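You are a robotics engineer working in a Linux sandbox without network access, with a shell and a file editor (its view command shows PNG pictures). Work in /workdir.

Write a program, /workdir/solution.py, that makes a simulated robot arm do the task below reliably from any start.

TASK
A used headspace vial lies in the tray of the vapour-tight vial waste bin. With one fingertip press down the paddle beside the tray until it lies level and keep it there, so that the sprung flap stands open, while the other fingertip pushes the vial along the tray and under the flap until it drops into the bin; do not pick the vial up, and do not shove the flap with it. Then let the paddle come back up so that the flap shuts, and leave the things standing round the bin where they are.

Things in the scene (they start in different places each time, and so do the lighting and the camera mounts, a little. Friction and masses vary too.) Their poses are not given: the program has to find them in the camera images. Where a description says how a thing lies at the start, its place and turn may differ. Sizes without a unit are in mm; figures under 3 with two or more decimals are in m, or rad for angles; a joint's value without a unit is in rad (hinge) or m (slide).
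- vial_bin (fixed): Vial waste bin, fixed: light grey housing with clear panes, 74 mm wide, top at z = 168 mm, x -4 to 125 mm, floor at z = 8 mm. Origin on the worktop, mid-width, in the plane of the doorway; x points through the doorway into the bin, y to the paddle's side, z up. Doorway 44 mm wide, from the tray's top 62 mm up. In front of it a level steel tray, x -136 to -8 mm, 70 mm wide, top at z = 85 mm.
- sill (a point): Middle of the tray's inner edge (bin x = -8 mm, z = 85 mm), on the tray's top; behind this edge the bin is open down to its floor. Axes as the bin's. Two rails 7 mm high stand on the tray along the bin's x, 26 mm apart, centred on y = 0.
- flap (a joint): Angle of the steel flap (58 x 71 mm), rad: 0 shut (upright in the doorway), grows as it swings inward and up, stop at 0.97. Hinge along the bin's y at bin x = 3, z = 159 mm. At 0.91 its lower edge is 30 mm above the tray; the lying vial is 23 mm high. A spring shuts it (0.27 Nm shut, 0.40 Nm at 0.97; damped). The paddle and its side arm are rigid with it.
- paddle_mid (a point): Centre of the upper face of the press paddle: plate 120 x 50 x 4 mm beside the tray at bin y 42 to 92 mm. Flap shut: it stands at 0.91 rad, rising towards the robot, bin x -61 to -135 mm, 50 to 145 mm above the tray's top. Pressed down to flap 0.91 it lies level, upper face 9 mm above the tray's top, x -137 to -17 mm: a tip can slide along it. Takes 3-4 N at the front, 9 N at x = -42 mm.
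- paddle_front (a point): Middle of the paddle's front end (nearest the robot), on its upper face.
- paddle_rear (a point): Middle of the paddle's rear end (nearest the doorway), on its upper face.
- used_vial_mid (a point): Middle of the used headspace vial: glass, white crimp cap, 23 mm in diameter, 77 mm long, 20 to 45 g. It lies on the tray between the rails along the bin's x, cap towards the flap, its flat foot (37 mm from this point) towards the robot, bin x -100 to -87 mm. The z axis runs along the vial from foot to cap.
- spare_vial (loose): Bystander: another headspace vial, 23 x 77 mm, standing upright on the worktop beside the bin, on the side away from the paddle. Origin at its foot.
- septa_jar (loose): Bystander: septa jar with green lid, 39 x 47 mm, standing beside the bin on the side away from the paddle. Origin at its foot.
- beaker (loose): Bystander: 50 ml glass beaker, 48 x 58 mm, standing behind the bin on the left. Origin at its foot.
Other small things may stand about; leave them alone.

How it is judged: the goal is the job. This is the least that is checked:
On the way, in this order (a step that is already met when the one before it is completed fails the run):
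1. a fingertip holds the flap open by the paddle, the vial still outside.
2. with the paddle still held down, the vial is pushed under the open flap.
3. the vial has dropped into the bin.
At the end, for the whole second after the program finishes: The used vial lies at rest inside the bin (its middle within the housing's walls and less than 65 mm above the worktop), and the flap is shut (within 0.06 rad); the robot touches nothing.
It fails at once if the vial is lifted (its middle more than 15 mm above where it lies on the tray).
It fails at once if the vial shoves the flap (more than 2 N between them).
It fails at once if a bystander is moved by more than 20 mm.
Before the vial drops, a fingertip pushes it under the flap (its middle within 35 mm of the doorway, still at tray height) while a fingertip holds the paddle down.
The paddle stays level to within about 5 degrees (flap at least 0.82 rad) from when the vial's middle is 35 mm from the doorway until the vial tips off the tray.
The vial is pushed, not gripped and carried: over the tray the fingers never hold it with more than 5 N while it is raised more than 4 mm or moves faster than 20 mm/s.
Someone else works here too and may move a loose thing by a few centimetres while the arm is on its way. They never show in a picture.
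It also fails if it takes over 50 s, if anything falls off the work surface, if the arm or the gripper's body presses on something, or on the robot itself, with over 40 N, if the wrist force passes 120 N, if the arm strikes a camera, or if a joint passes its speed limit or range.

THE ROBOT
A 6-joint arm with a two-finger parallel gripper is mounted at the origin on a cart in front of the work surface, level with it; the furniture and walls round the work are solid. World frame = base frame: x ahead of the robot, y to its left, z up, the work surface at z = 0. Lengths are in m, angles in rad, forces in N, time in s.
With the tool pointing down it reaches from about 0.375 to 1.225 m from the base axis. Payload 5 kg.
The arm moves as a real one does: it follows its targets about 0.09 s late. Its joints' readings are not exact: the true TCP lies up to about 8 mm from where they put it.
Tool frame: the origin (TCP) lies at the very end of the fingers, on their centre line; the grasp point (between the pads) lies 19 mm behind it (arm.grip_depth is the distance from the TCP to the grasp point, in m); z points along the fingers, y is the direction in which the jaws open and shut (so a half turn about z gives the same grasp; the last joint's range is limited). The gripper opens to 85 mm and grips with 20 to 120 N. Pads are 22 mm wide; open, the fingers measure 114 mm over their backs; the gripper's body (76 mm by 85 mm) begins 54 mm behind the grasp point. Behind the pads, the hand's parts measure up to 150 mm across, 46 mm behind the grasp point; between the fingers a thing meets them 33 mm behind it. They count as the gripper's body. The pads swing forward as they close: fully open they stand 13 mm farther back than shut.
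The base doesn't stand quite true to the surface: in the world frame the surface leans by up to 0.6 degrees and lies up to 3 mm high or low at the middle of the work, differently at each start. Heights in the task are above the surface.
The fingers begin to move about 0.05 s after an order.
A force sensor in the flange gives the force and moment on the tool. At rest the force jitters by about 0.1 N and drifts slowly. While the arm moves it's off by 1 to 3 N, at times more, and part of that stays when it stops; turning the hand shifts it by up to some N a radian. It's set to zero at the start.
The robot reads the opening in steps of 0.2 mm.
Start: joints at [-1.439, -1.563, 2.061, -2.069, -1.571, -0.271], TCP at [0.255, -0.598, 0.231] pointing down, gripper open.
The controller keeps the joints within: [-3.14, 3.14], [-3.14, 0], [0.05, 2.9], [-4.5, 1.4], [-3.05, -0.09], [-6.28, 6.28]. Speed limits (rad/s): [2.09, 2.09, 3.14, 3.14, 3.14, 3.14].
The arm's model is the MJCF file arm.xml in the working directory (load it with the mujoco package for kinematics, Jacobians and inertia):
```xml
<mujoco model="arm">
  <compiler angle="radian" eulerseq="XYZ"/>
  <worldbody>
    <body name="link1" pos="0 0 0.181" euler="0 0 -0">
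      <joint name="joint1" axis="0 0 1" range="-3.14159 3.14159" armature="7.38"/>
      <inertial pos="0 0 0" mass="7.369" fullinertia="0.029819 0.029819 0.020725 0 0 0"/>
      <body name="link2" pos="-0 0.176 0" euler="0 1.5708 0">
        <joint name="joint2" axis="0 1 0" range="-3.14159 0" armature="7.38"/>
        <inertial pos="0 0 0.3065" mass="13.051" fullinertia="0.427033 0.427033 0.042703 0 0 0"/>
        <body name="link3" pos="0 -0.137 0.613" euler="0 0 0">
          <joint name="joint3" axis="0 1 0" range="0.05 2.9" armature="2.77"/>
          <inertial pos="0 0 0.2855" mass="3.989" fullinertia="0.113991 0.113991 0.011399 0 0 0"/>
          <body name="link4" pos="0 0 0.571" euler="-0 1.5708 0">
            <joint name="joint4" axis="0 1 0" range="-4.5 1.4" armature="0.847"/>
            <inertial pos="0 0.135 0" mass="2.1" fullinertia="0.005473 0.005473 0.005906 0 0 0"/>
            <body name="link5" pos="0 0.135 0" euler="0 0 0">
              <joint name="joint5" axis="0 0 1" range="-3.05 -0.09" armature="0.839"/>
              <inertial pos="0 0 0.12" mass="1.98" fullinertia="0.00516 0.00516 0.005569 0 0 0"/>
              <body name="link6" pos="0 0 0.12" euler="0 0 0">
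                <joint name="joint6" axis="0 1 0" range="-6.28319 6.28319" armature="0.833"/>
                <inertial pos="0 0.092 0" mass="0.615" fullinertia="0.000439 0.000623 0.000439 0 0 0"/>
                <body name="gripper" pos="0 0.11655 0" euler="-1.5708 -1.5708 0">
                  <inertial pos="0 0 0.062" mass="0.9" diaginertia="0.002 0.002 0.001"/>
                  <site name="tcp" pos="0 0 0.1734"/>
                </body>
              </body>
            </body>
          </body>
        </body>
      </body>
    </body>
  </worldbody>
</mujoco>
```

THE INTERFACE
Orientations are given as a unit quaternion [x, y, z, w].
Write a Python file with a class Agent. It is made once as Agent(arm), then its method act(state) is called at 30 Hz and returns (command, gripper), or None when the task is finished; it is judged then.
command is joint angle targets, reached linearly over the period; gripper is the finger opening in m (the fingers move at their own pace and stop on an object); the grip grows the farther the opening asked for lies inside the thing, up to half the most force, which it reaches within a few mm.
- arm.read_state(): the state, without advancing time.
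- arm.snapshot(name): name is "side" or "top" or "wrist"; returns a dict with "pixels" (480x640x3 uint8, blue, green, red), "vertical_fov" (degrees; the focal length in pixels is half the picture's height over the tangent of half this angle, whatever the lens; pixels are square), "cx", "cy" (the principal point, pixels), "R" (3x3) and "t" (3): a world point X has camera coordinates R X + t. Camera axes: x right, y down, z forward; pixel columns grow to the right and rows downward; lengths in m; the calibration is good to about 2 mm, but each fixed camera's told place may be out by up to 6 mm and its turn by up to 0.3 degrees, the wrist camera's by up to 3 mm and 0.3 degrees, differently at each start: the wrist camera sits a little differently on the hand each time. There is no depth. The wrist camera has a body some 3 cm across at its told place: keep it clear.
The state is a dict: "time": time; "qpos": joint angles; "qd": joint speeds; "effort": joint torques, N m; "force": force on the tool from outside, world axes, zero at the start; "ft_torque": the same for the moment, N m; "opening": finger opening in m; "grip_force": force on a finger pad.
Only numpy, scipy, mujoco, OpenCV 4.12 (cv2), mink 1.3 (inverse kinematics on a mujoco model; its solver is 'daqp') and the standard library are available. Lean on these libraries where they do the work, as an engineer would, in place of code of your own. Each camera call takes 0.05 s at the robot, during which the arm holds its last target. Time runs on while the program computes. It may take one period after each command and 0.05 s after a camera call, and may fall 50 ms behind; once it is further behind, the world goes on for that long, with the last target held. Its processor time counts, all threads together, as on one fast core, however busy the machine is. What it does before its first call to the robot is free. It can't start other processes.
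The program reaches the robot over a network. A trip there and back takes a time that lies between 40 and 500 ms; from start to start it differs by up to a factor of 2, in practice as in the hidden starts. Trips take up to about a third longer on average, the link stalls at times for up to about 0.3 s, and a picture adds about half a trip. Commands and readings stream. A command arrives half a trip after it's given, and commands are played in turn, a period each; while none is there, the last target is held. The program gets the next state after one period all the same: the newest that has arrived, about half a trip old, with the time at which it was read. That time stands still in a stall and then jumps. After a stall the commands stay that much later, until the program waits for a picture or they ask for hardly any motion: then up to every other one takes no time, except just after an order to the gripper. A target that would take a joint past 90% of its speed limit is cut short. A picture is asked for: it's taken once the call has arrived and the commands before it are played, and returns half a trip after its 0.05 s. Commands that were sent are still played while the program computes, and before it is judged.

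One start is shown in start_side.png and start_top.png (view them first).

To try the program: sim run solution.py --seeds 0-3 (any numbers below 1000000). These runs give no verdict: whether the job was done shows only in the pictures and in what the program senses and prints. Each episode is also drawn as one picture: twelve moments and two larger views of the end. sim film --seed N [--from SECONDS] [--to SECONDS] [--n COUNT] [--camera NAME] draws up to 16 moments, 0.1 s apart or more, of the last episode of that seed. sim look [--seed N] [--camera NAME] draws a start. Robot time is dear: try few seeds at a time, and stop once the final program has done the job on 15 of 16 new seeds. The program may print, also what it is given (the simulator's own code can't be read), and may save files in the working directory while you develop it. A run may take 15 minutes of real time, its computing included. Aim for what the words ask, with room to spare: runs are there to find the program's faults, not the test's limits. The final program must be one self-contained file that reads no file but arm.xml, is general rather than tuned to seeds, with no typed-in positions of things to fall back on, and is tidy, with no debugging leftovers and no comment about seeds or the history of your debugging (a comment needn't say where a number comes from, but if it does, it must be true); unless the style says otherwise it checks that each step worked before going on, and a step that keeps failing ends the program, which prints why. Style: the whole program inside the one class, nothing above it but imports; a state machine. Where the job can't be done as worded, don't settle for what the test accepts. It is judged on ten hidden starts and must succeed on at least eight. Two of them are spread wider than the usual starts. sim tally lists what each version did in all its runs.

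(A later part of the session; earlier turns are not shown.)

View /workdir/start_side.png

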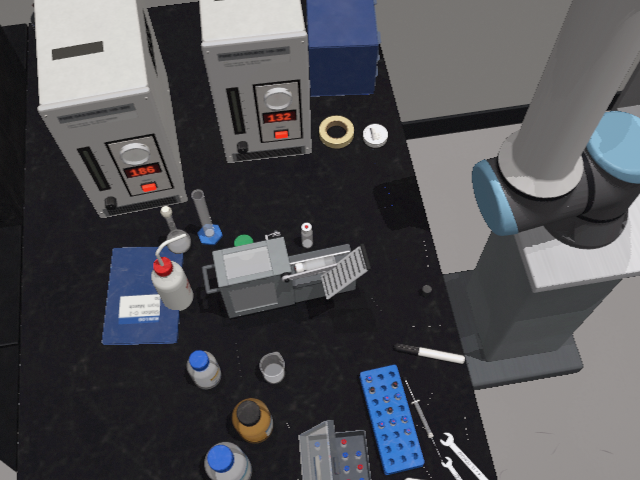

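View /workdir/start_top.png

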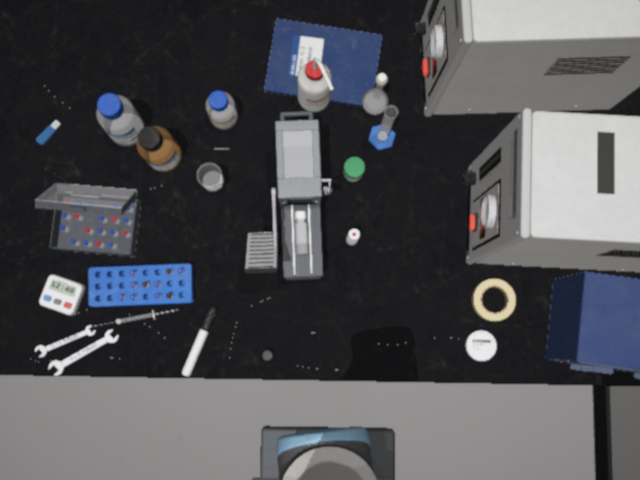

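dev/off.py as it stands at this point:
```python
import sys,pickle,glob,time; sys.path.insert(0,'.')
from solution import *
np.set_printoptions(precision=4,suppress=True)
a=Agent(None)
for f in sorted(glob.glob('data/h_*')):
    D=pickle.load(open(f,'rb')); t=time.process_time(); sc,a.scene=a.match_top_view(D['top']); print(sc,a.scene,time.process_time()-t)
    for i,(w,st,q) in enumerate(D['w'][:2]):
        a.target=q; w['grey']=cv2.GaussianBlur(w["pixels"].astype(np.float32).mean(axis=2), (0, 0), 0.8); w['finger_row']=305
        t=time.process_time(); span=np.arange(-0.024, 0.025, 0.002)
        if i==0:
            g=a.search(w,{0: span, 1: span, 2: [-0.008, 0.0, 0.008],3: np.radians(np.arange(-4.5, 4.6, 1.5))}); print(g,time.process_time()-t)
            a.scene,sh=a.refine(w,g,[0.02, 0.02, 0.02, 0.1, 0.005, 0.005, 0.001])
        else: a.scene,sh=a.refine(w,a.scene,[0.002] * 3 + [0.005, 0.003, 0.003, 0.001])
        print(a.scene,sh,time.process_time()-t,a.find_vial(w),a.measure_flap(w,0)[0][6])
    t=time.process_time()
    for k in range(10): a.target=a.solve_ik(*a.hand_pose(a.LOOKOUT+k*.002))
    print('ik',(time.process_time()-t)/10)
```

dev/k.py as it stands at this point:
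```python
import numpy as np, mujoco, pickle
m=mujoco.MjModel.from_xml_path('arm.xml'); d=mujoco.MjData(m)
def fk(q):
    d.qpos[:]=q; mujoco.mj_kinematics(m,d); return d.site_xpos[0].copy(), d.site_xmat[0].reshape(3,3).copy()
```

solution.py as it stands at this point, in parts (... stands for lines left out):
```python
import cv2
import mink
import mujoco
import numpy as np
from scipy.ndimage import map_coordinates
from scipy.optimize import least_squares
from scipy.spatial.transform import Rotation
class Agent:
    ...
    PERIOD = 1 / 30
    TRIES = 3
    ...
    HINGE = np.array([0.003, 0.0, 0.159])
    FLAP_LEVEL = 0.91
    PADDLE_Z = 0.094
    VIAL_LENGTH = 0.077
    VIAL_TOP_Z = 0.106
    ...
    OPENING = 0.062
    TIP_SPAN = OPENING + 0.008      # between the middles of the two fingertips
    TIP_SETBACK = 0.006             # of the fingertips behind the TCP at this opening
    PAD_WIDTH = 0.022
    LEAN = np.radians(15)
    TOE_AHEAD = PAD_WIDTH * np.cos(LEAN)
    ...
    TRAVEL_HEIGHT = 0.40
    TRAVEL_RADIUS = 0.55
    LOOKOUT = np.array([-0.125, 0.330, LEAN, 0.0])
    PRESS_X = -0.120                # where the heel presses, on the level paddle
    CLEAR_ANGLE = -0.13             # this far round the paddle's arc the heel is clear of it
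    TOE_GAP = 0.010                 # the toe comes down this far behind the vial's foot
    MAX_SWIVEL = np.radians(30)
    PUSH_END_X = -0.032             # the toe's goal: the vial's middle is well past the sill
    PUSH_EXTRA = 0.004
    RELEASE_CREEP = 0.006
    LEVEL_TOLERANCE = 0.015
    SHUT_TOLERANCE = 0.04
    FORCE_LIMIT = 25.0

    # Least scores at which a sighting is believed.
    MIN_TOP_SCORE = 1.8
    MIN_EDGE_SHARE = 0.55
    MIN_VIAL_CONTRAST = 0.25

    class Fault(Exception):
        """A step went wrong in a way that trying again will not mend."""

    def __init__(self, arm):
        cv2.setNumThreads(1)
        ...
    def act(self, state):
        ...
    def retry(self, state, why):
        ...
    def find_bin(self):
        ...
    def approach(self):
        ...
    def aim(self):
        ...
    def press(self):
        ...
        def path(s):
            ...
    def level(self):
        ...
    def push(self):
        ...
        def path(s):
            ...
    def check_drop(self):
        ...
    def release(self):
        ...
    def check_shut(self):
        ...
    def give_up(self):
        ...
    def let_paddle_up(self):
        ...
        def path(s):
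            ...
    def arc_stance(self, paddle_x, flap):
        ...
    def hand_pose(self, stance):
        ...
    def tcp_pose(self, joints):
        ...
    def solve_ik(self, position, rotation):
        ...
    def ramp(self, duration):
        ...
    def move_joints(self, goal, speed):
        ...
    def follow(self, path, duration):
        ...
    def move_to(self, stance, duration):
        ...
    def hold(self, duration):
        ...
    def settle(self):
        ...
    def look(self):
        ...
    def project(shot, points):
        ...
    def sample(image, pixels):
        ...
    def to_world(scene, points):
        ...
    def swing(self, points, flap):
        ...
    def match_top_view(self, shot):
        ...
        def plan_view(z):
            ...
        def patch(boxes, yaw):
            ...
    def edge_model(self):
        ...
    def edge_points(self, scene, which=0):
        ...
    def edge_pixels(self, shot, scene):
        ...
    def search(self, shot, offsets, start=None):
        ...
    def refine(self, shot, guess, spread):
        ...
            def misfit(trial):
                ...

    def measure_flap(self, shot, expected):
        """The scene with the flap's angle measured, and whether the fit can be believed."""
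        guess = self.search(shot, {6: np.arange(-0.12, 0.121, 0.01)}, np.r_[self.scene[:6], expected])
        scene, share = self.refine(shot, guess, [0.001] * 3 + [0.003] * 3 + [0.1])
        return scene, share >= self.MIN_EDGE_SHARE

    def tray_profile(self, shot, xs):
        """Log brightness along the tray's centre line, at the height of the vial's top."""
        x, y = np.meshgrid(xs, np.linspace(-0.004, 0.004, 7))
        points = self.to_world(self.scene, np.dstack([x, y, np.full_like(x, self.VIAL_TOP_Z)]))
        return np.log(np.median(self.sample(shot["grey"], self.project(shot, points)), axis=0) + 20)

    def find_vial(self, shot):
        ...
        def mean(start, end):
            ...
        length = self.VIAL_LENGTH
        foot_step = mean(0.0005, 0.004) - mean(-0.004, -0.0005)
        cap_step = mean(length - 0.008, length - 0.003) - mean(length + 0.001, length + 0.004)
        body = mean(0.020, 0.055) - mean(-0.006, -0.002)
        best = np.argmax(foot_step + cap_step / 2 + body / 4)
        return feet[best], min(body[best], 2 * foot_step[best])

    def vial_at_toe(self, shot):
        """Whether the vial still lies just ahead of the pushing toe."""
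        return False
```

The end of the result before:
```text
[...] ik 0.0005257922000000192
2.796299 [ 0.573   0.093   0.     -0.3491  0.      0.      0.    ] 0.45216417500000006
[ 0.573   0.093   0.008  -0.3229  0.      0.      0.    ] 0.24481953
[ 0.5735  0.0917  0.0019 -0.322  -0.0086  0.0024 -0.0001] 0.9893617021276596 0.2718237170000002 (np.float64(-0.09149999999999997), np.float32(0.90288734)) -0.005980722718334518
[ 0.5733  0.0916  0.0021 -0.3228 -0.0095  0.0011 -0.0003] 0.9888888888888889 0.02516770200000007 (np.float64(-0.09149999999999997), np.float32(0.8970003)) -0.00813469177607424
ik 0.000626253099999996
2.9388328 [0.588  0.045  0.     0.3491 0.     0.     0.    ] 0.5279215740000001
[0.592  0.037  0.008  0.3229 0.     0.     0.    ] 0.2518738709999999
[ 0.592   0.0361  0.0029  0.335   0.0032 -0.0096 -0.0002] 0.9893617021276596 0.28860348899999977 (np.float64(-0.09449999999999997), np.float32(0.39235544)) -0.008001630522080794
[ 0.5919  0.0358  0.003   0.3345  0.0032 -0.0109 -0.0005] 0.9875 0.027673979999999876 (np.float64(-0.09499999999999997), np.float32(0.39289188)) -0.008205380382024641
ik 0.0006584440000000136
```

```bash
cd /workdir; cat solution.py dev/hook.py > dev/t.py; sim run dev/t.py --seeds 1; cat > dev/show.py <<'E'
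import pickle,sys,cv2,numpy as np,glob,os
f=sys.argv[1] if len(sys.argv)>1 else max(glob.glob('data/r_*'),key=os.path.getmtime)
D=pickle.load(open(f,'rb')); ims=[s[1]['pixels'].copy() for s in D['S']]
for i,s in zip(ims,D['S']): cv2.putText(i,s[0],(5,20),0,.7,(0,255,255),2)
while len(ims)%3: ims.append(D['side']['pixels'])
cv2.imwrite('m.png',np.vstack([np.hstack(ims[i:i+3]) for i in range(0,len(ims),3)]))
for l in D['L'][::12]:
    if l[1] not in('find_bin','approach'): print('%.1f'%l[0],l[1],l[4].round(1),(l[5][:2]*1e3).round(1),'%.4f'%l[6])
E
python dev/show.py
```

View /workdir/m.png

```text
seed 1: ran (9.46 s, 0.38 s of it while the program computed)
  peaks (forces smoothed over 0.04 s; joint_speed as a share of its limit): {'wrist_N': 1.84, 'joint_speed': 0.5}
  printed:
    top 2.94 [0.588 0.045 0.349]
    3.0 approach [591.9  36.1   2.8] [19.18  0.21 -0.55] flap -0.000 share 1.00
    4.8 aim [591.5  35.5   3.2] [19.09  0.28 -0.76] flap -0.000 share 0.98
       vial -128.0 0.87
    6.3 aim [591.5  35.4   3.4] [19.03  0.27 -0.77] flap -0.000 share 0.98
       vial -128.0 0.87
    7.8 aim [591.6  35.6   3.6] [19.07  0.26 -0.77] flap -0.000 share 0.98
       vial -128.0 0.90
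    Failed: the vial lies too far back to get a fingertip behind it.
    file 0.588_0.045 trim 0.0 {'the vial lies too far back to get a fingertip behind it': 3}
seed 1 drawn, picture: /workdir/pics/film_5_1.png
1 run
3.5 aim [0.  6.1 1.3] [-124.8  327.5] 0.0620
3.9 aim [0.6 6.6 1. ] [-121.5  294.7] 0.0620
4.2 aim [0.1 5.  0.9] [-117.1  250.2] 0.0620
4.7 aim [0.7 5.1 1.5] [-115.3  232.2] 0.0620
5.2 aim [0.3 6.2 1.6] [-115.3  232.2] 0.0620
5.6 aim [0.  6.2 1.8] [-115.3  232.2] 0.0620
6.0 aim [-0.6  5.7  1.9] [-115.3  232.2] 0.0620
6.5 aim [-0.1  6.1  1.6] [-115.3  232.2] 0.0620
7.0 aim [-0.1  6.3  1.5] [-115.3  232.2] 0.0620
7.3 aim [-0.3  5.7  1.5] [-115.3  232.2] 0.0620
7.8 aim [-0.2  5.7  1.9] [-115.3  232.2] 0.0620
```

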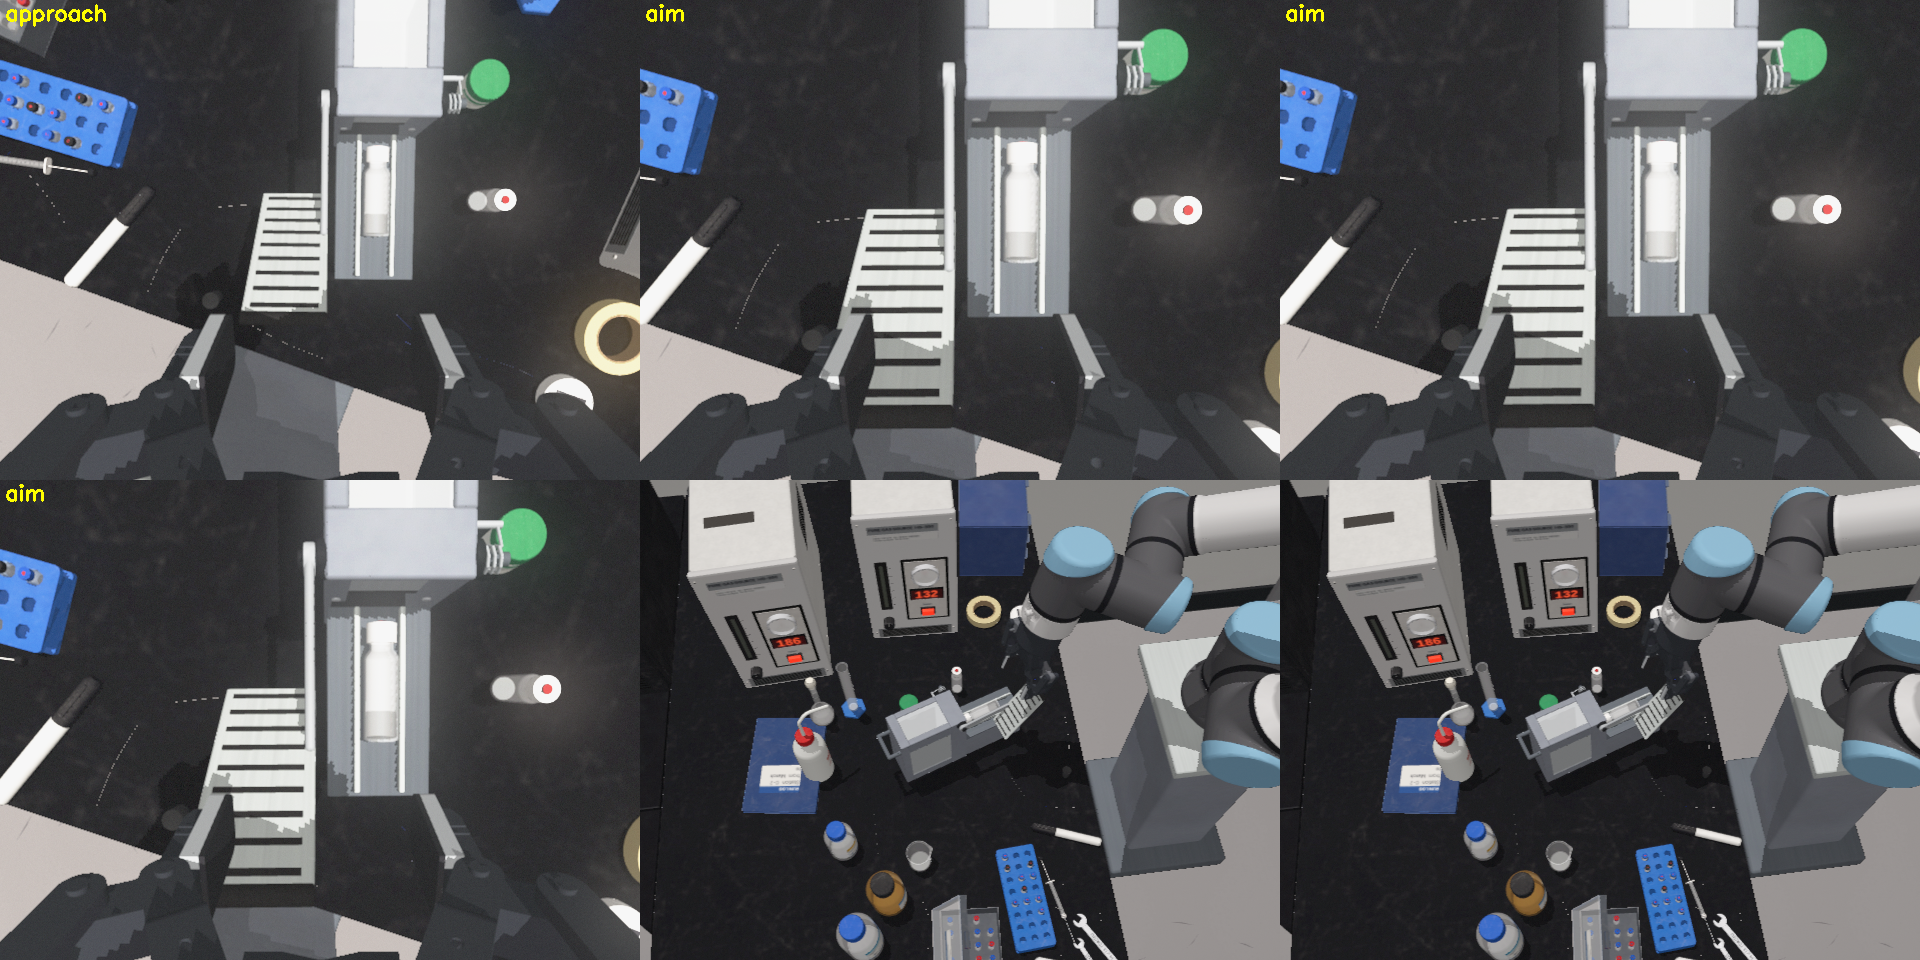

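```bash
cd /workdir; python - <<'E'
s=open('solution.py').read()
a=s.index('    def tray_profile'); b=s.index('    def vial_at_toe')
s=s[:a]+'''    def tray_brightness(self, shot, xs):
        """Grey levels along the tray's centre line, at the height of the vial's top."""
        x, y = np.meshgrid(xs, np.linspace(-0.004, 0.004, 7))
        points = self.to_world(self.scene, np.dstack([x, y, np.full_like(x, self.VIAL_TOP_Z)]))
        return np.median(self.sample(shot["grey"], self.project(shot, points)), axis=0)

    def find_vial(self, shot):
        """The x of the vial's foot, and how well a bright thing of the vial's length stands out."""
        feet = np.arange(-0.119, -0.079, 0.0005)

        def mean(start, end):
            return np.mean([self.tray_brightness(shot, feet + d) for d in np.linspace(start, end, 5)], axis=0)

        length = self.VIAL_LENGTH
        behind, body = mean(-0.004, -0.0005), mean(0.020, 0.055)
        cap, ahead = mean(length - 0.008, length - 0.003), mean(length + 0.001, length + 0.004)
        best = np.argmax((mean(0.0005, 0.004) - behind) + (cap - ahead) + (body - behind) / 4)
        return feet[best], 1 - max(behind[best] / body[best], ahead[best] / cap[best])

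'''+s[b:]
open('solution.py','w').write(s)
E
python dev/off.py | grep float; cat solution.py dev/hook.py > dev/t.py; sim run dev/t.py --seeds 1; python dev/show.py
```

View /workdir/m.png

```text
[ 0.5068  0.0343  0.0056 -0.3751 -0.0033  0.0055 -0.0001] 0.9666666666666667 0.4474069450000002 (np.float64(-0.08799999999999997), np.float32(0.57330775)) -0.006032492783625354
[ 0.507   0.0338  0.0059 -0.3751 -0.006   0.0045 -0.0002] 0.972972972972973 0.029333991000000115 (np.float64(-0.08799999999999997), np.float32(0.562856)) -0.0062421758656756405
[ 0.5735  0.0917  0.0019 -0.322  -0.0086  0.0024 -0.0001] 0.9893617021276596 0.3733068519999998 (np.float64(-0.09149999999999997), np.float32(0.43875653)) -0.005980722718334518
[ 0.5733  0.0916  0.0021 -0.3228 -0.0095  0.0011 -0.0003] 0.9888888888888889 0.014694972000000028 (np.float64(-0.09149999999999997), np.float32(0.4239152)) -0.00813469177607424
[ 0.592   0.0361  0.0029  0.335   0.0032 -0.0096 -0.0002] 0.9893617021276596 0.4043708290000003 (np.float64(-0.09449999999999997), np.float32(0.31405526)) -0.008001630522080794
[ 0.5919  0.0358  0.003   0.3345  0.0032 -0.0109 -0.0005] 0.9875 0.031100901999999486 (np.float64(-0.09499999999999997), np.float32(0.3291499)) -0.008205380382024641
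seed 1: ran (21.24 s, 0.52 s of it while the program computed)
  peaks (forces smoothed over 0.04 s; joint_speed as a share of its limit): {'wrist_N': 6.4, 'joint_speed': 0.5}
  printed:
    top 2.94 [0.588 0.045 0.349]
    3.2 approach [591.9  36.    2.8] [19.16  0.2  -0.55] flap -0.000 share 1.00
    5.0 aim [591.5  35.5   3.2] [19.07  0.28 -0.76] flap -0.000 share 0.98
       vial -95.0 0.33
    10.0 level [592.   37.1   3.9] [19.2   0.37 -0.03] flap 0.912 share 0.88
    14.8 check_drop [591.   36.4   5.4] [19.01  0.25 -0.69] flap 0.950 share 0.40
       at toe False
    19.6 check_shut [591.9  36.    3.1] [19.14  0.22 -0.48] flap -0.009 share 1.00
       vial -91.5 0.01
    Done: the vial has dropped off the tray and the flap is shut.
    file 0.588_0.045 trim 0.0 {}
    press maxF 7.0; push maxF 6.5; release maxF 4.3; 
seed 1 drawn, picture: /workdir/pics/film_6_1.png
1 run
3.6 aim [0.2 5.7 0.8] [-124.8  327.5] 0.0620
4.0 aim [-0.6  6.5  1.3] [-121.5  294.7] 0.0620
4.4 aim [0.1 6.7 2. ] [-117.1  250.2] 0.0620
4.8 aim [0.4 6.  0.9] [-115.3  232.2] 0.0620
5.3 aim [0.  5.9 1.7] [-115.3  232.2] 0.0620
5.7 aim [0.2 6.3 1.4] [-115.3  232.2] 0.0620
6.1 press [0.6 5.8 1.2] [-116.   231.1] 0.0620
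6.5 press [0.8 6.  1.1] [-119.7  224.6] 0.0620
6.9 press [0.3 6.2 1.3] [-125.6  212.1] 0.0620
7.3 press [0.4 6.7 3.1] [-131.5  194.5] 0.0620
7.7 press [1.1 7.8 4. ] [-135.4  173.1] 0.0620
8.1 press [2.2 8.8 3.4] [-135.9  150.5] 0.0620
8.5 press [1.7 9.2 3.9] [-132.9  129.4] 0.0620
8.9 press [1.8 9.3 3.8] [-128.   112.2] 0.0620
9.3 press [2.3 9.6 5.6] [-123.1  100.3] 0.0620
9.7 press [2.6 9.5 6.3] [-120.3   94.5] 0.0620
10.3 push [2.3 9.4 5.7] [-119.8   94. ] 0.0620
10.7 push [-1.8  5.   3.2] [-117.1   94. ] 0.0620
11.1 push [-2.   5.4  3.7] [-111.3   94. ] 0.0620
11.5 push [-1.4  4.8  2.9] [-103.1   94. ] 0.0620
11.9 push [-2.2  5.1  3.3] [-93.2  94. ] 0.0620
12.3 push [-2.1  5.1  3.3] [-82.7  94. ] 0.0620
12.7 push [-2.5  5.3  4.3] [-72.5  94. ] 0.0620
13.1 push [-2.5  5.6  3.6] [-63.8  94. ] 0.0620
13.5 push [-2.6  4.9  4. ] [-57.4  94. ] 0.0620
13.9 push [-1.2  5.4  3.2] [-53.8  94. ] 0.0620
14.3 check_drop [-2.6  5.6  3.8] [-53.3  94. ] 0.0620
14.7 check_drop [-2.8  5.4  3.6] [-53.3  94. ] 0.0620
15.2 release [-2.2  5.4  3.1] [-55.2  95.9] 0.0620
15.6 release [-2.1  4.7  2.7] [-61.8 103.3] 0.0620
16.0 release [-1.2  5.   2.6] [-70.2 116.3] 0.0620
16.4 release [0.  6.  2.8] [-76.9 133.1] 0.0620
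16.8 release [1.4 6.4 1.5] [-79.8 150.5] 0.0620
17.2 release [1.5 6.1 0.8] [-79.4 164.8] 0.0620
17.6 release [ 0.7  6.5 -0.7] [-78.  173.1] 0.0620
18.0 release [ 1.   6.7 -0.4] [-78.6 177.7] 0.0620
18.4 release [1.1 6.8 0.4] [-90.9 218.3] 0.0620
18.8 release [0.5 6.9 0.8] [-110.2  281.4] 0.0620
19.2 release [1.5 5.8 1.1] [-123.6  325.3] 0.0620
```

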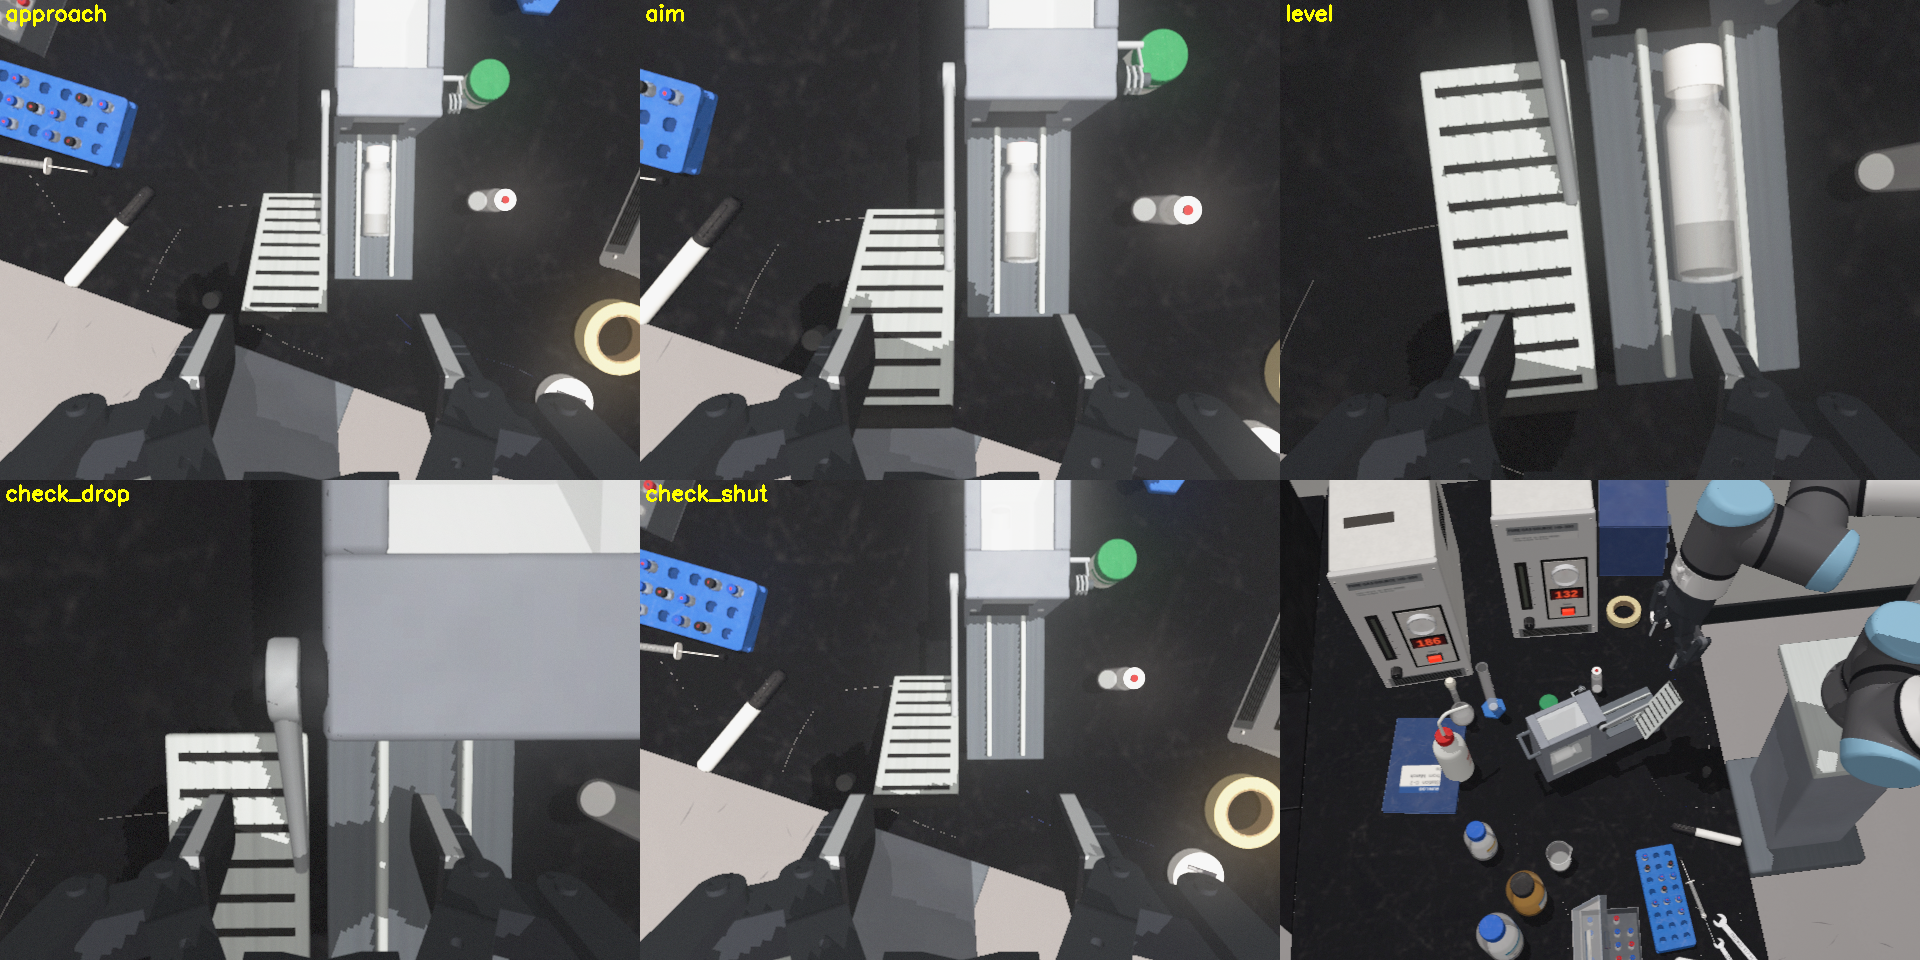

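```bash
cd /workdir; sed -i 's/MIN_VIAL_CONTRAST = 0.25/MIN_VIAL_CONTRAST = 0.15/' solution.py; cat solution.py dev/hook.py > dev/t.py; for s in 0 7 27 35; do sim run dev/t.py --seeds $s; done
cat > dev/grid.py <<'E'
import pickle,sys,cv2,numpy as np,glob,os
fs=sorted(glob.glob('data/r_*'),key=os.path.getmtime)[-int(sys.argv[1]):]
rows=[]
for f in fs:
    D=pickle.load(open(f,'rb')); S={s[0]:s[1]['pixels'] for s in D['S']}
    z=np.zeros((480,640,3),np.uint8)
    r=[S.get(k,z)[:400,140:520] for k in('aim','level','check_drop','check_shut')]+[cv2.resize(D['side']['pixels'][140:380,190:440],(400,400))]
    r=np.hstack(r); cv2.putText(r,f[7:-4],(5,20),0,.7,(0,255,255),2); rows.append(r)
cv2.imwrite('m.png',np.vstack(rows))
E
python dev/grid.py 4
```

View /workdir/m.png

```text
seed 0: stopped at 50.00 s: out of time (50.0 s, 0.45 s of it while the program computed)
  peaks (forces smoothed over 0.04 s; joint_speed as a share of its limit): {'wrist_N': 4.49, 'joint_speed': 0.54}
  printed:
    top 2.88 [ 0.51   0.036 -0.349]
    3.4 approach [507.   34.4   5.6] [-21.46  -0.21   0.39] flap -0.000 share 0.97
    5.2 aim [506.3  33.8   6.1] [-21.59  -0.19   0.3 ] flap -0.000 share 0.98
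       vial -88.0 0.60
    10.1 level [506.   34.4   7.8] [-21.33  -0.15   0.55] flap 0.926 share 0.89
    10.9 level [506.   34.4   7.9] [-21.26  -0.16   0.49] flap 0.917 share 0.77
    15.6 check_drop [505.8  34.    7.9] [-21.59  -0.23   0.35] flap 0.897 share 0.70
       at toe False
    20.4 check_shut [507.5  34.4   6. ] [-21.47  -0.35   0.46] flap -0.006 share 0.97
       vial -87.0 0.29
    22.1 aim [506.1  33.7   5.8] [-21.62  -0.17   0.16] flap -0.000 share 0.97
       vial -83.0 0.41
    27.2 level [505.8  34.3   8. ] [-21.33  -0.14   0.37] flap 0.920 share 0.73
    32.0 check_drop [505.7  33.9   7.9] [-21.61  -0.21   0.22] flap 0.905 share 0.75
       at toe False
    36.8 check_shut [507.4  34.4   5.7] [-21.49  -0.33   0.4 ] flap -0.005 share 0.97
       vial -86.5 0.25
    38.5 aim [506.2  33.7   5.8] [-21.6   -0.18   0.15] flap -0.000 share 0.97
       vial -85.0 0.41
    43.3 level [505.8  34.4   8. ] [-21.37  -0.15   0.46] flap 0.920 share 0.84
    48.1 check_drop [505.7  33.9   8. ] [-21.6   -0.22   0.2 ] flap 0.908 share 0.80
       at toe False
seed 0 drawn, picture: /workdir/pics/film_7_0.png
1 run
seed 7: ran (21.59 s, 0.43 s of it while the program computed)
  peaks (forces smoothed over 0.04 s; joint_speed as a share of its limit): {'wrist_N': 7.3, 'joint_speed': 0.56}
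  printed:
    top 2.57 [ 0.486  0.123 -0.209]
    3.6 approach [485.2 121.7   5.7] [-12.57  -0.37  -0.38] flap -0.000 share 0.87
    5.3 aim [485.4 122.1   4.8] [-12.49  -0.42  -0.19] flap 0.000 share 0.98
       vial -95.5 0.47
    10.4 level [486.5 123.7   5.8] [-12.17  -0.39   0.65] flap 0.921 share 0.87
    15.1 check_drop [485.4 122.8   7.2] [-12.47  -0.43  -0.14] flap 0.949 share 0.65
       at toe False
    20.0 check_shut [486.4 121.8   5.3] [-12.42  -0.72  -0.24] flap -0.012 share 0.84
       vial -85.0 0.09
    Done: the vial has dropped off the tray and the flap is shut.
    file 0.486_0.123 trim 0.0 {}
    press maxF 7.8; push maxF 7.3; release maxF 4.9; 
seed 7 drawn, picture: /workdir/pics/film_8_7.png
1 run
seed 27: ran (21.26 s, 0.57 s of it while the program computed)
  peaks (forces smoothed over 0.04 s; joint_speed as a share of its limit): {'wrist_N': 36.61, 'joint_speed': 0.56}
  printed:
    top 2.77 [ 0.693  0.111 -0.14 ]
    3.6 approach [698.  110.9   6.5] [-8.14 -0.83 -0.  ] flap -0.000 share 0.99
    5.3 aim [697.1 111.    7. ] [-8.22 -0.78 -0.12] flap -0.000 share 0.98
       vial -86.5 0.40
    10.2 level [697.1 112.2   7.8] [-8.07 -0.75  0.3 ] flap 0.921 share 0.97
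    14.9 check_drop [696.1 112.1   8.6] [-8.23 -0.86 -0.04] flap 0.965 share 0.60
       at toe False
    19.7 check_shut [698.1 111.    6.8] [-8.17 -0.87  0.03] flap -0.006 share 0.97
       vial -94.5 0.01
    Done: the vial has dropped off the tray and the flap is shut.
    file 0.693_0.111 trim 0.0 {}
    press maxF 7.4; push maxF 6.6; release maxF 4.2; 
seed 27 drawn, picture: /workdir/pics/film_9_27.png
1 run
seed 35: ran (21.63 s, 0.47 s of it while the program computed)
  peaks (forces smoothed over 0.04 s; joint_speed as a share of its limit): {'wrist_N': 7.92, 'joint_speed': 0.49}
  printed:
    top 2.58 [ 0.657 -0.024  0.349]
    3.0 approach [ 6.613e+02 -3.000e+01  5.000e-01] [19.27 -0.12 -0.39] flap -0.000 share 0.99
    4.7 aim [661.1 -31.    0.7] [19.07 -0.14 -0.62] flap -0.000 share 0.95
       vial -98.0 0.38
    9.7 level [661.4 -29.4   2.1] [19.2  -0.11 -0.03] flap 0.936 share 0.94
    10.5 level [661.6 -29.3   2.1] [19.23 -0.09 -0.08] flap 0.915 share 0.96
    15.2 check_drop [660.4 -30.1   3.8] [19.02 -0.17 -0.58] flap 0.949 share 0.80
       at toe False
    20.1 check_shut [ 6.619e+02 -3.040e+01  6.000e-01] [19.17 -0.32 -0.57] flap -0.003 share 0.98
       vial -85.0 0.02
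    Done: the vial has dropped off the tray and the flap is shut.
    file 0.657_-0.024 trim 3.3 {'the paddle does not come level': 1}
    press maxF 8.2; push maxF 4.5; release maxF 3.9; 
seed 35 drawn, picture: /workdir/pics/film_10_35.png
1 run
```

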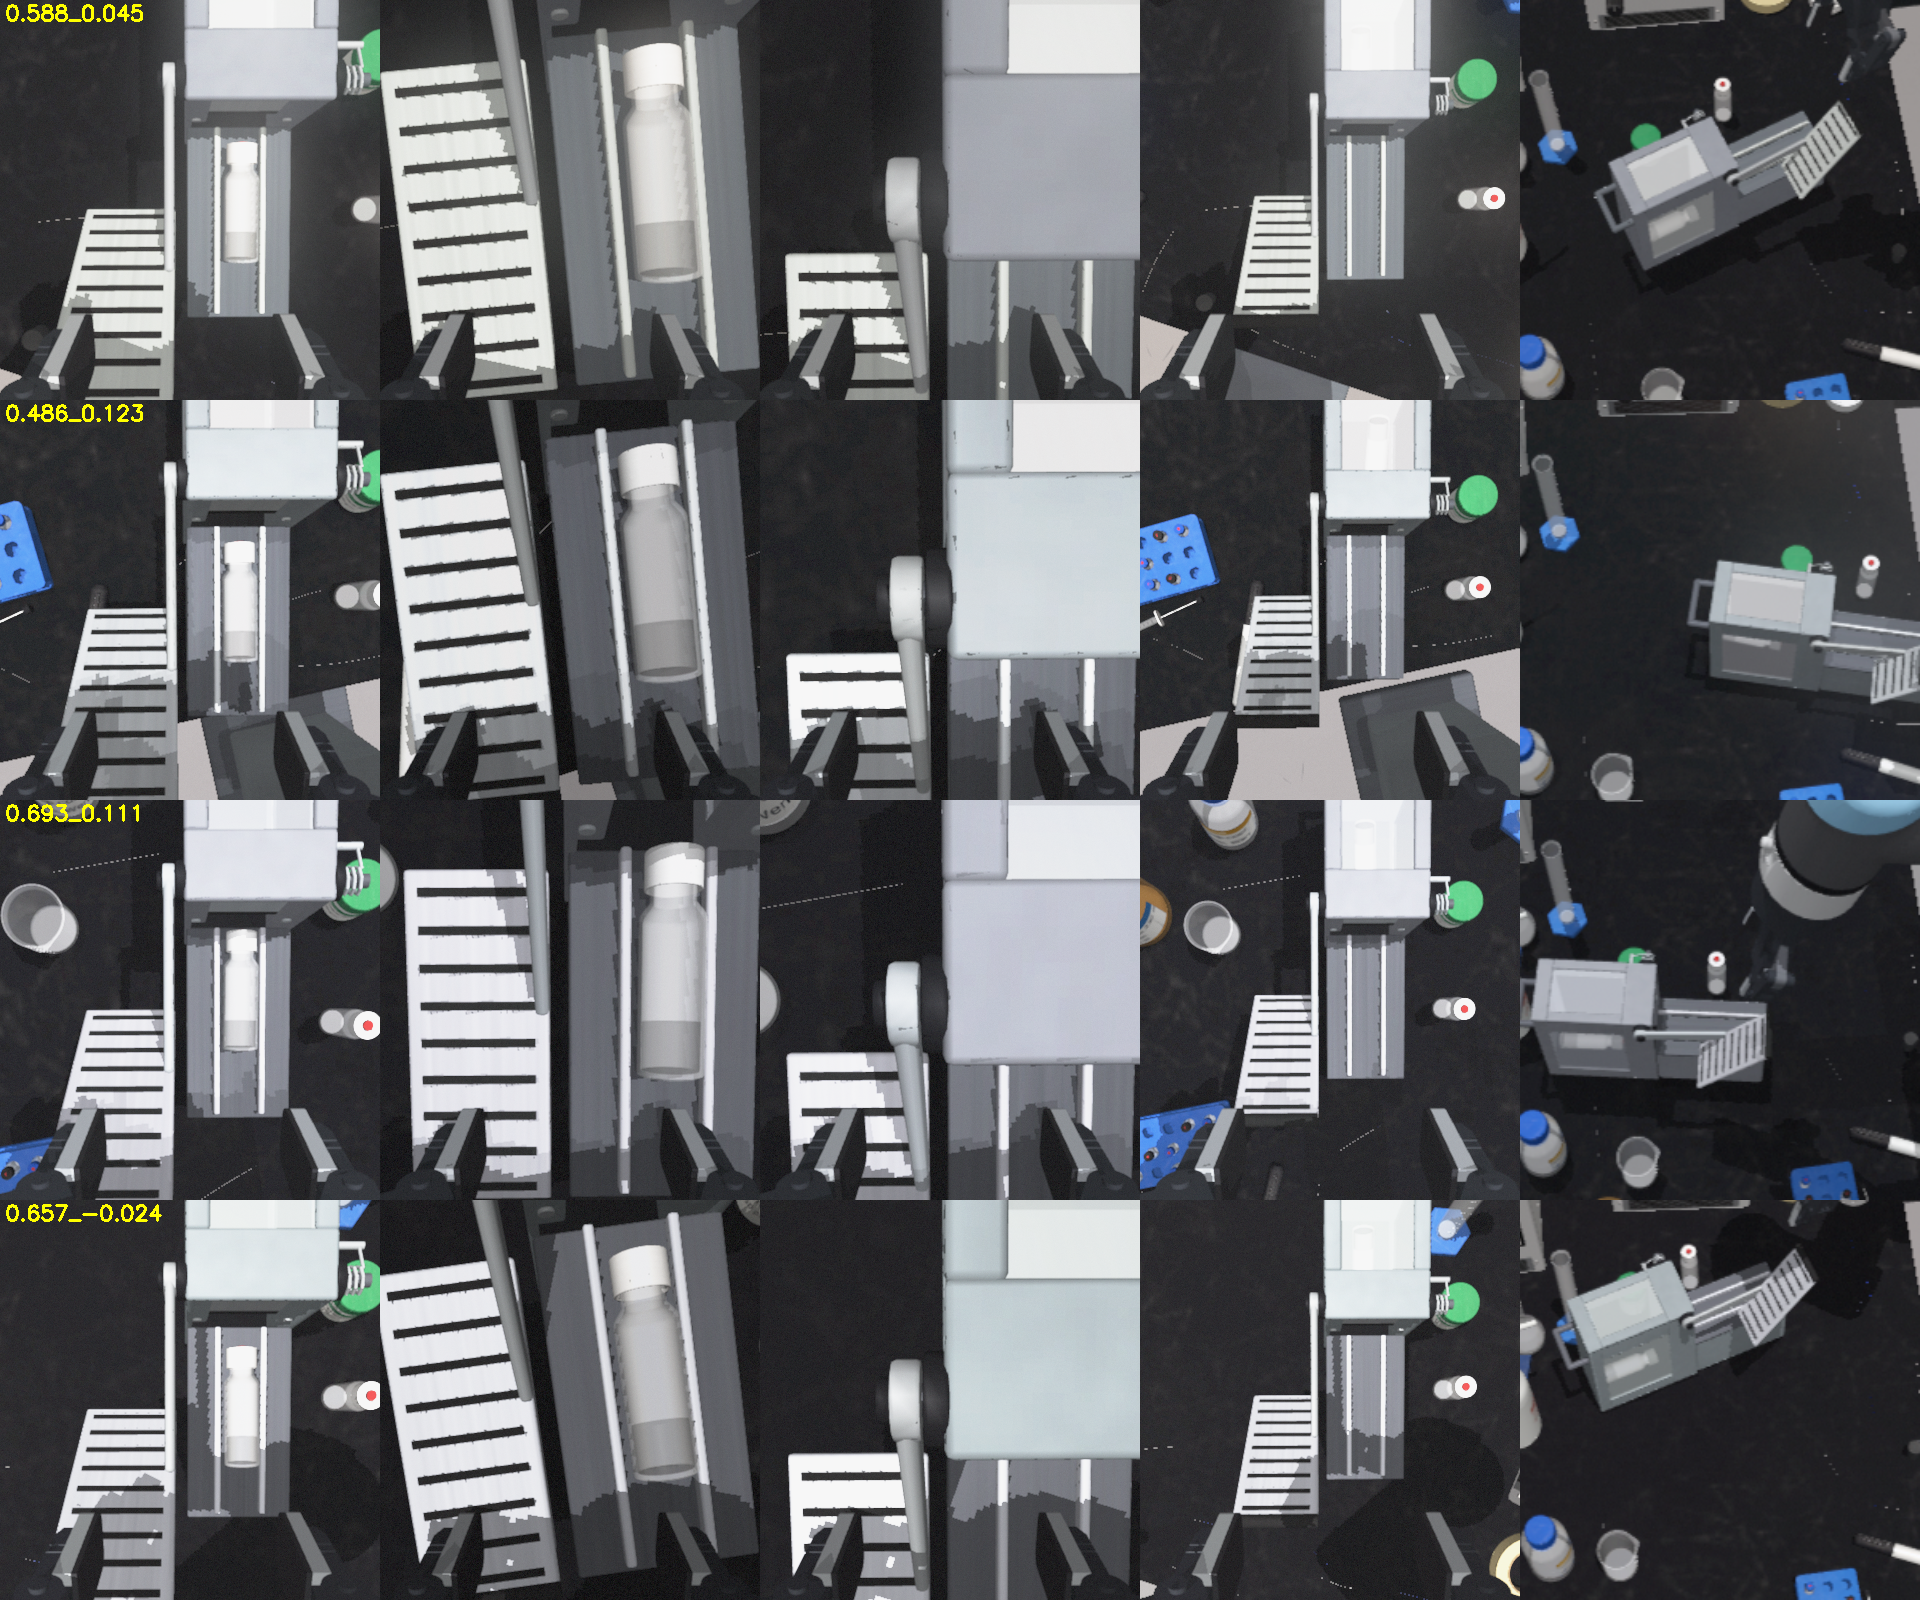

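```bash
cd /workdir; python - <<'E'
import pickle,numpy as np,sys
sys.path.insert(0,'dev')
from k import *
D=pickle.load(open('data/r_0.693_0.111.pkl','rb'))
L=D['L']
for l in L[:110:3]: print('%.2f'%l[0],l[1],l[4].round(1),fk(l[2])[0].round(3),l[2].round(2))
F=np.array([l[4] for l in L]); i=np.abs(np.diff(F,axis=0)).max(1).argmax(); print([(l[0],l[1],l[4].round(1)) for l in L[i-2:i+4]])
E
sim film --seed 27 --from 1 --to 3.5 --n 12 --camera top
```

View /workdir/pics/film_7_0.png

```text
0.00 find_bin [0. 0. 0.] [ 0.255 -0.598  0.231] [-1.44 -1.56  2.06 -2.07 -1.57 -0.27]
0.62 find_bin [-0.3  0.1 -0.7] [ 0.255 -0.598  0.231] [-1.44 -1.56  2.06 -2.07 -1.57 -0.27]
0.72 find_bin [ 0.8 -1.2 -2.2] [ 0.254 -0.596  0.235] [-1.44 -1.57  2.06 -2.06 -1.57 -0.27]
0.82 find_bin [-0.4  0.3 -1.2] [ 0.251 -0.592  0.248] [-1.44 -1.59  2.05 -2.03 -1.57 -0.28]
0.93 find_bin [-0.8  0.6  0.7] [ 0.246 -0.583  0.27 ] [-1.45 -1.62  2.04 -1.99 -1.57 -0.28]
1.02 find_bin [ 0.3  0.1 -0.2] [ 0.239 -0.57   0.298] [-1.46 -1.67  2.03 -1.93 -1.57 -0.29]
1.12 find_bin [0.8 0.9 0.5] [ 0.232 -0.554  0.329] [-1.47 -1.72  2.02 -1.87 -1.57 -0.3 ]
1.23 find_bin [-0.8  0.   1.1] [ 0.226 -0.537  0.357] [-1.48 -1.77  2.01 -1.81 -1.57 -0.31]
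1.32 find_bin [-1.4  1.7  1.9] [ 0.221 -0.522  0.38 ] [-1.48 -1.8   1.99 -1.76 -1.57 -0.32]
1.43 approach [-0.8  0.4  1.2] [ 0.217 -0.511  0.394] [-1.49 -1.83  1.99 -1.73 -1.57 -0.32]
1.52 approach [-1.1 -0.   0.2] [ 0.216 -0.507  0.4  ] [-1.49 -1.84  1.98 -1.72 -1.57 -0.32]
1.62 approach [-1.2 -0.1  0.3] [ 0.221 -0.504  0.4  ] [-1.48 -1.84  1.99 -1.72 -1.57 -0.32]
1.73 approach [-1.1 -0.6 -0.9] [ 0.235 -0.5    0.398] [-1.45 -1.84  1.99 -1.73 -1.57 -0.31]
1.82 approach [-1.   0.8 -0.1] [ 0.257 -0.491  0.395] [-1.41 -1.84  1.99 -1.74 -1.57 -0.3 ]
1.93 approach [-0.5 -0.1  2.1] [ 0.286 -0.478  0.392] [-1.35 -1.84  2.   -1.76 -1.57 -0.28]
2.02 approach [0.4 0.8 1. ] [ 0.322 -0.459  0.388] [-1.27 -1.83  2.01 -1.79 -1.58 -0.26]
2.12 approach [-2.5 -1.3  2.7] [ 0.363 -0.433  0.383] [-1.18 -1.83  2.02 -1.81 -1.58 -0.23]
2.23 approach [-2.4 -3.1 -0.1] [ 0.405 -0.4    0.378] [-1.08 -1.83  2.03 -1.85 -1.58 -0.2 ]
2.33 approach [ 1.1 -1.2  0.6] [ 0.448 -0.359  0.372] [-0.98 -1.83  2.05 -1.88 -1.58 -0.17]
2.42 approach [ 3.4 -1.1  0.4] [ 0.488 -0.31   0.366] [-0.86 -1.82  2.06 -1.92 -1.59 -0.13]
2.52 approach [-79.6 -41.2 -11.5] [ 0.523 -0.256  0.36 ] [-0.75 -1.82  2.07 -1.95 -1.59 -0.1 ]
2.62 approach [ 3.7 -1.   0.8] [ 0.554 -0.197  0.355] [-0.63 -1.82  2.09 -1.99 -1.59 -0.06]
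2.73 approach [4.4 0.7 2.9] [ 0.576 -0.136  0.35 ] [-0.52 -1.81  2.1  -2.03 -1.59 -0.03]
2.83 approach [-0.8  3.  -2.4] [ 0.591 -0.076  0.345] [-0.41 -1.81  2.11 -2.06 -1.6   0.01]
2.92 approach [-0.4  4.3  0.4] [ 0.598 -0.019  0.34 ] [-0.31 -1.81  2.12 -2.09 -1.6   0.04]
3.02 approach [ 2.4  2.2 -0.3] [0.601 0.033 0.336] [-0.22 -1.81  2.13 -2.12 -1.6   0.06]
3.12 approach [2.  1.6 0.1] [0.599 0.077 0.333] [-0.15 -1.8   2.14 -2.14 -1.6   0.09]
3.23 approach [1.6 3.7 0. ] [0.595 0.113 0.33 ] [-0.09 -1.8   2.15 -2.16 -1.6   0.11]
3.33 approach [ 0.2  3.7 -0.7] [0.591 0.139 0.329] [-0.04 -1.8   2.16 -2.18 -1.6   0.12]
3.42 approach [-0.4  4.6 -0.7] [0.587 0.155 0.327] [-0.02 -1.8   2.16 -2.19 -1.61  0.13]
3.52 approach [-0.8  2.8  0.8] [0.586 0.161 0.327] [-0.01 -1.8   2.16 -2.19 -1.61  0.13]
3.90 aim [-1.2  2.9  0.9] [0.586 0.161 0.327] [-0.   -1.8   2.16 -2.19 -1.61  0.13]
4.00 aim [-0.8  3.   1. ] [0.586 0.161 0.327] [-0.   -1.8   2.16 -2.19 -1.61  0.13]
4.10 aim [-1.1  3.4  1.1] [0.586 0.161 0.326] [-0.   -1.8   2.16 -2.2  -1.61  0.13]
4.20 aim [-0.3  3.   1.2] [0.587 0.161 0.322] [-0.   -1.79  2.17 -2.2  -1.61  0.13]
4.30 aim [-1.3  2.4  1.8] [0.588 0.161 0.315] [-0.   -1.79  2.18 -2.22 -1.61  0.13]
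4.40 aim [0.3 3.9 1.6] [0.589 0.161 0.307] [-0.   -1.78  2.19 -2.24 -1.61  0.13]
[(2.4583, 'approach', array([ 3.3, -1.5,  0.3])), (2.4917, 'approach', array([ 3.1, -0.2, -2.2])), (2.525, 'approach', array([-79.6, -41.2, -11.5])), (2.5583, 'approach', array([ 4. ,  2.5, -1.4])), (2.5917, 'approach', array([4.3, 0.3, 0.4])), (2.625, 'approach', array([ 3.7, -1. ,  0.8]))]
picture: /workdir/pics/part_0_27.png
```

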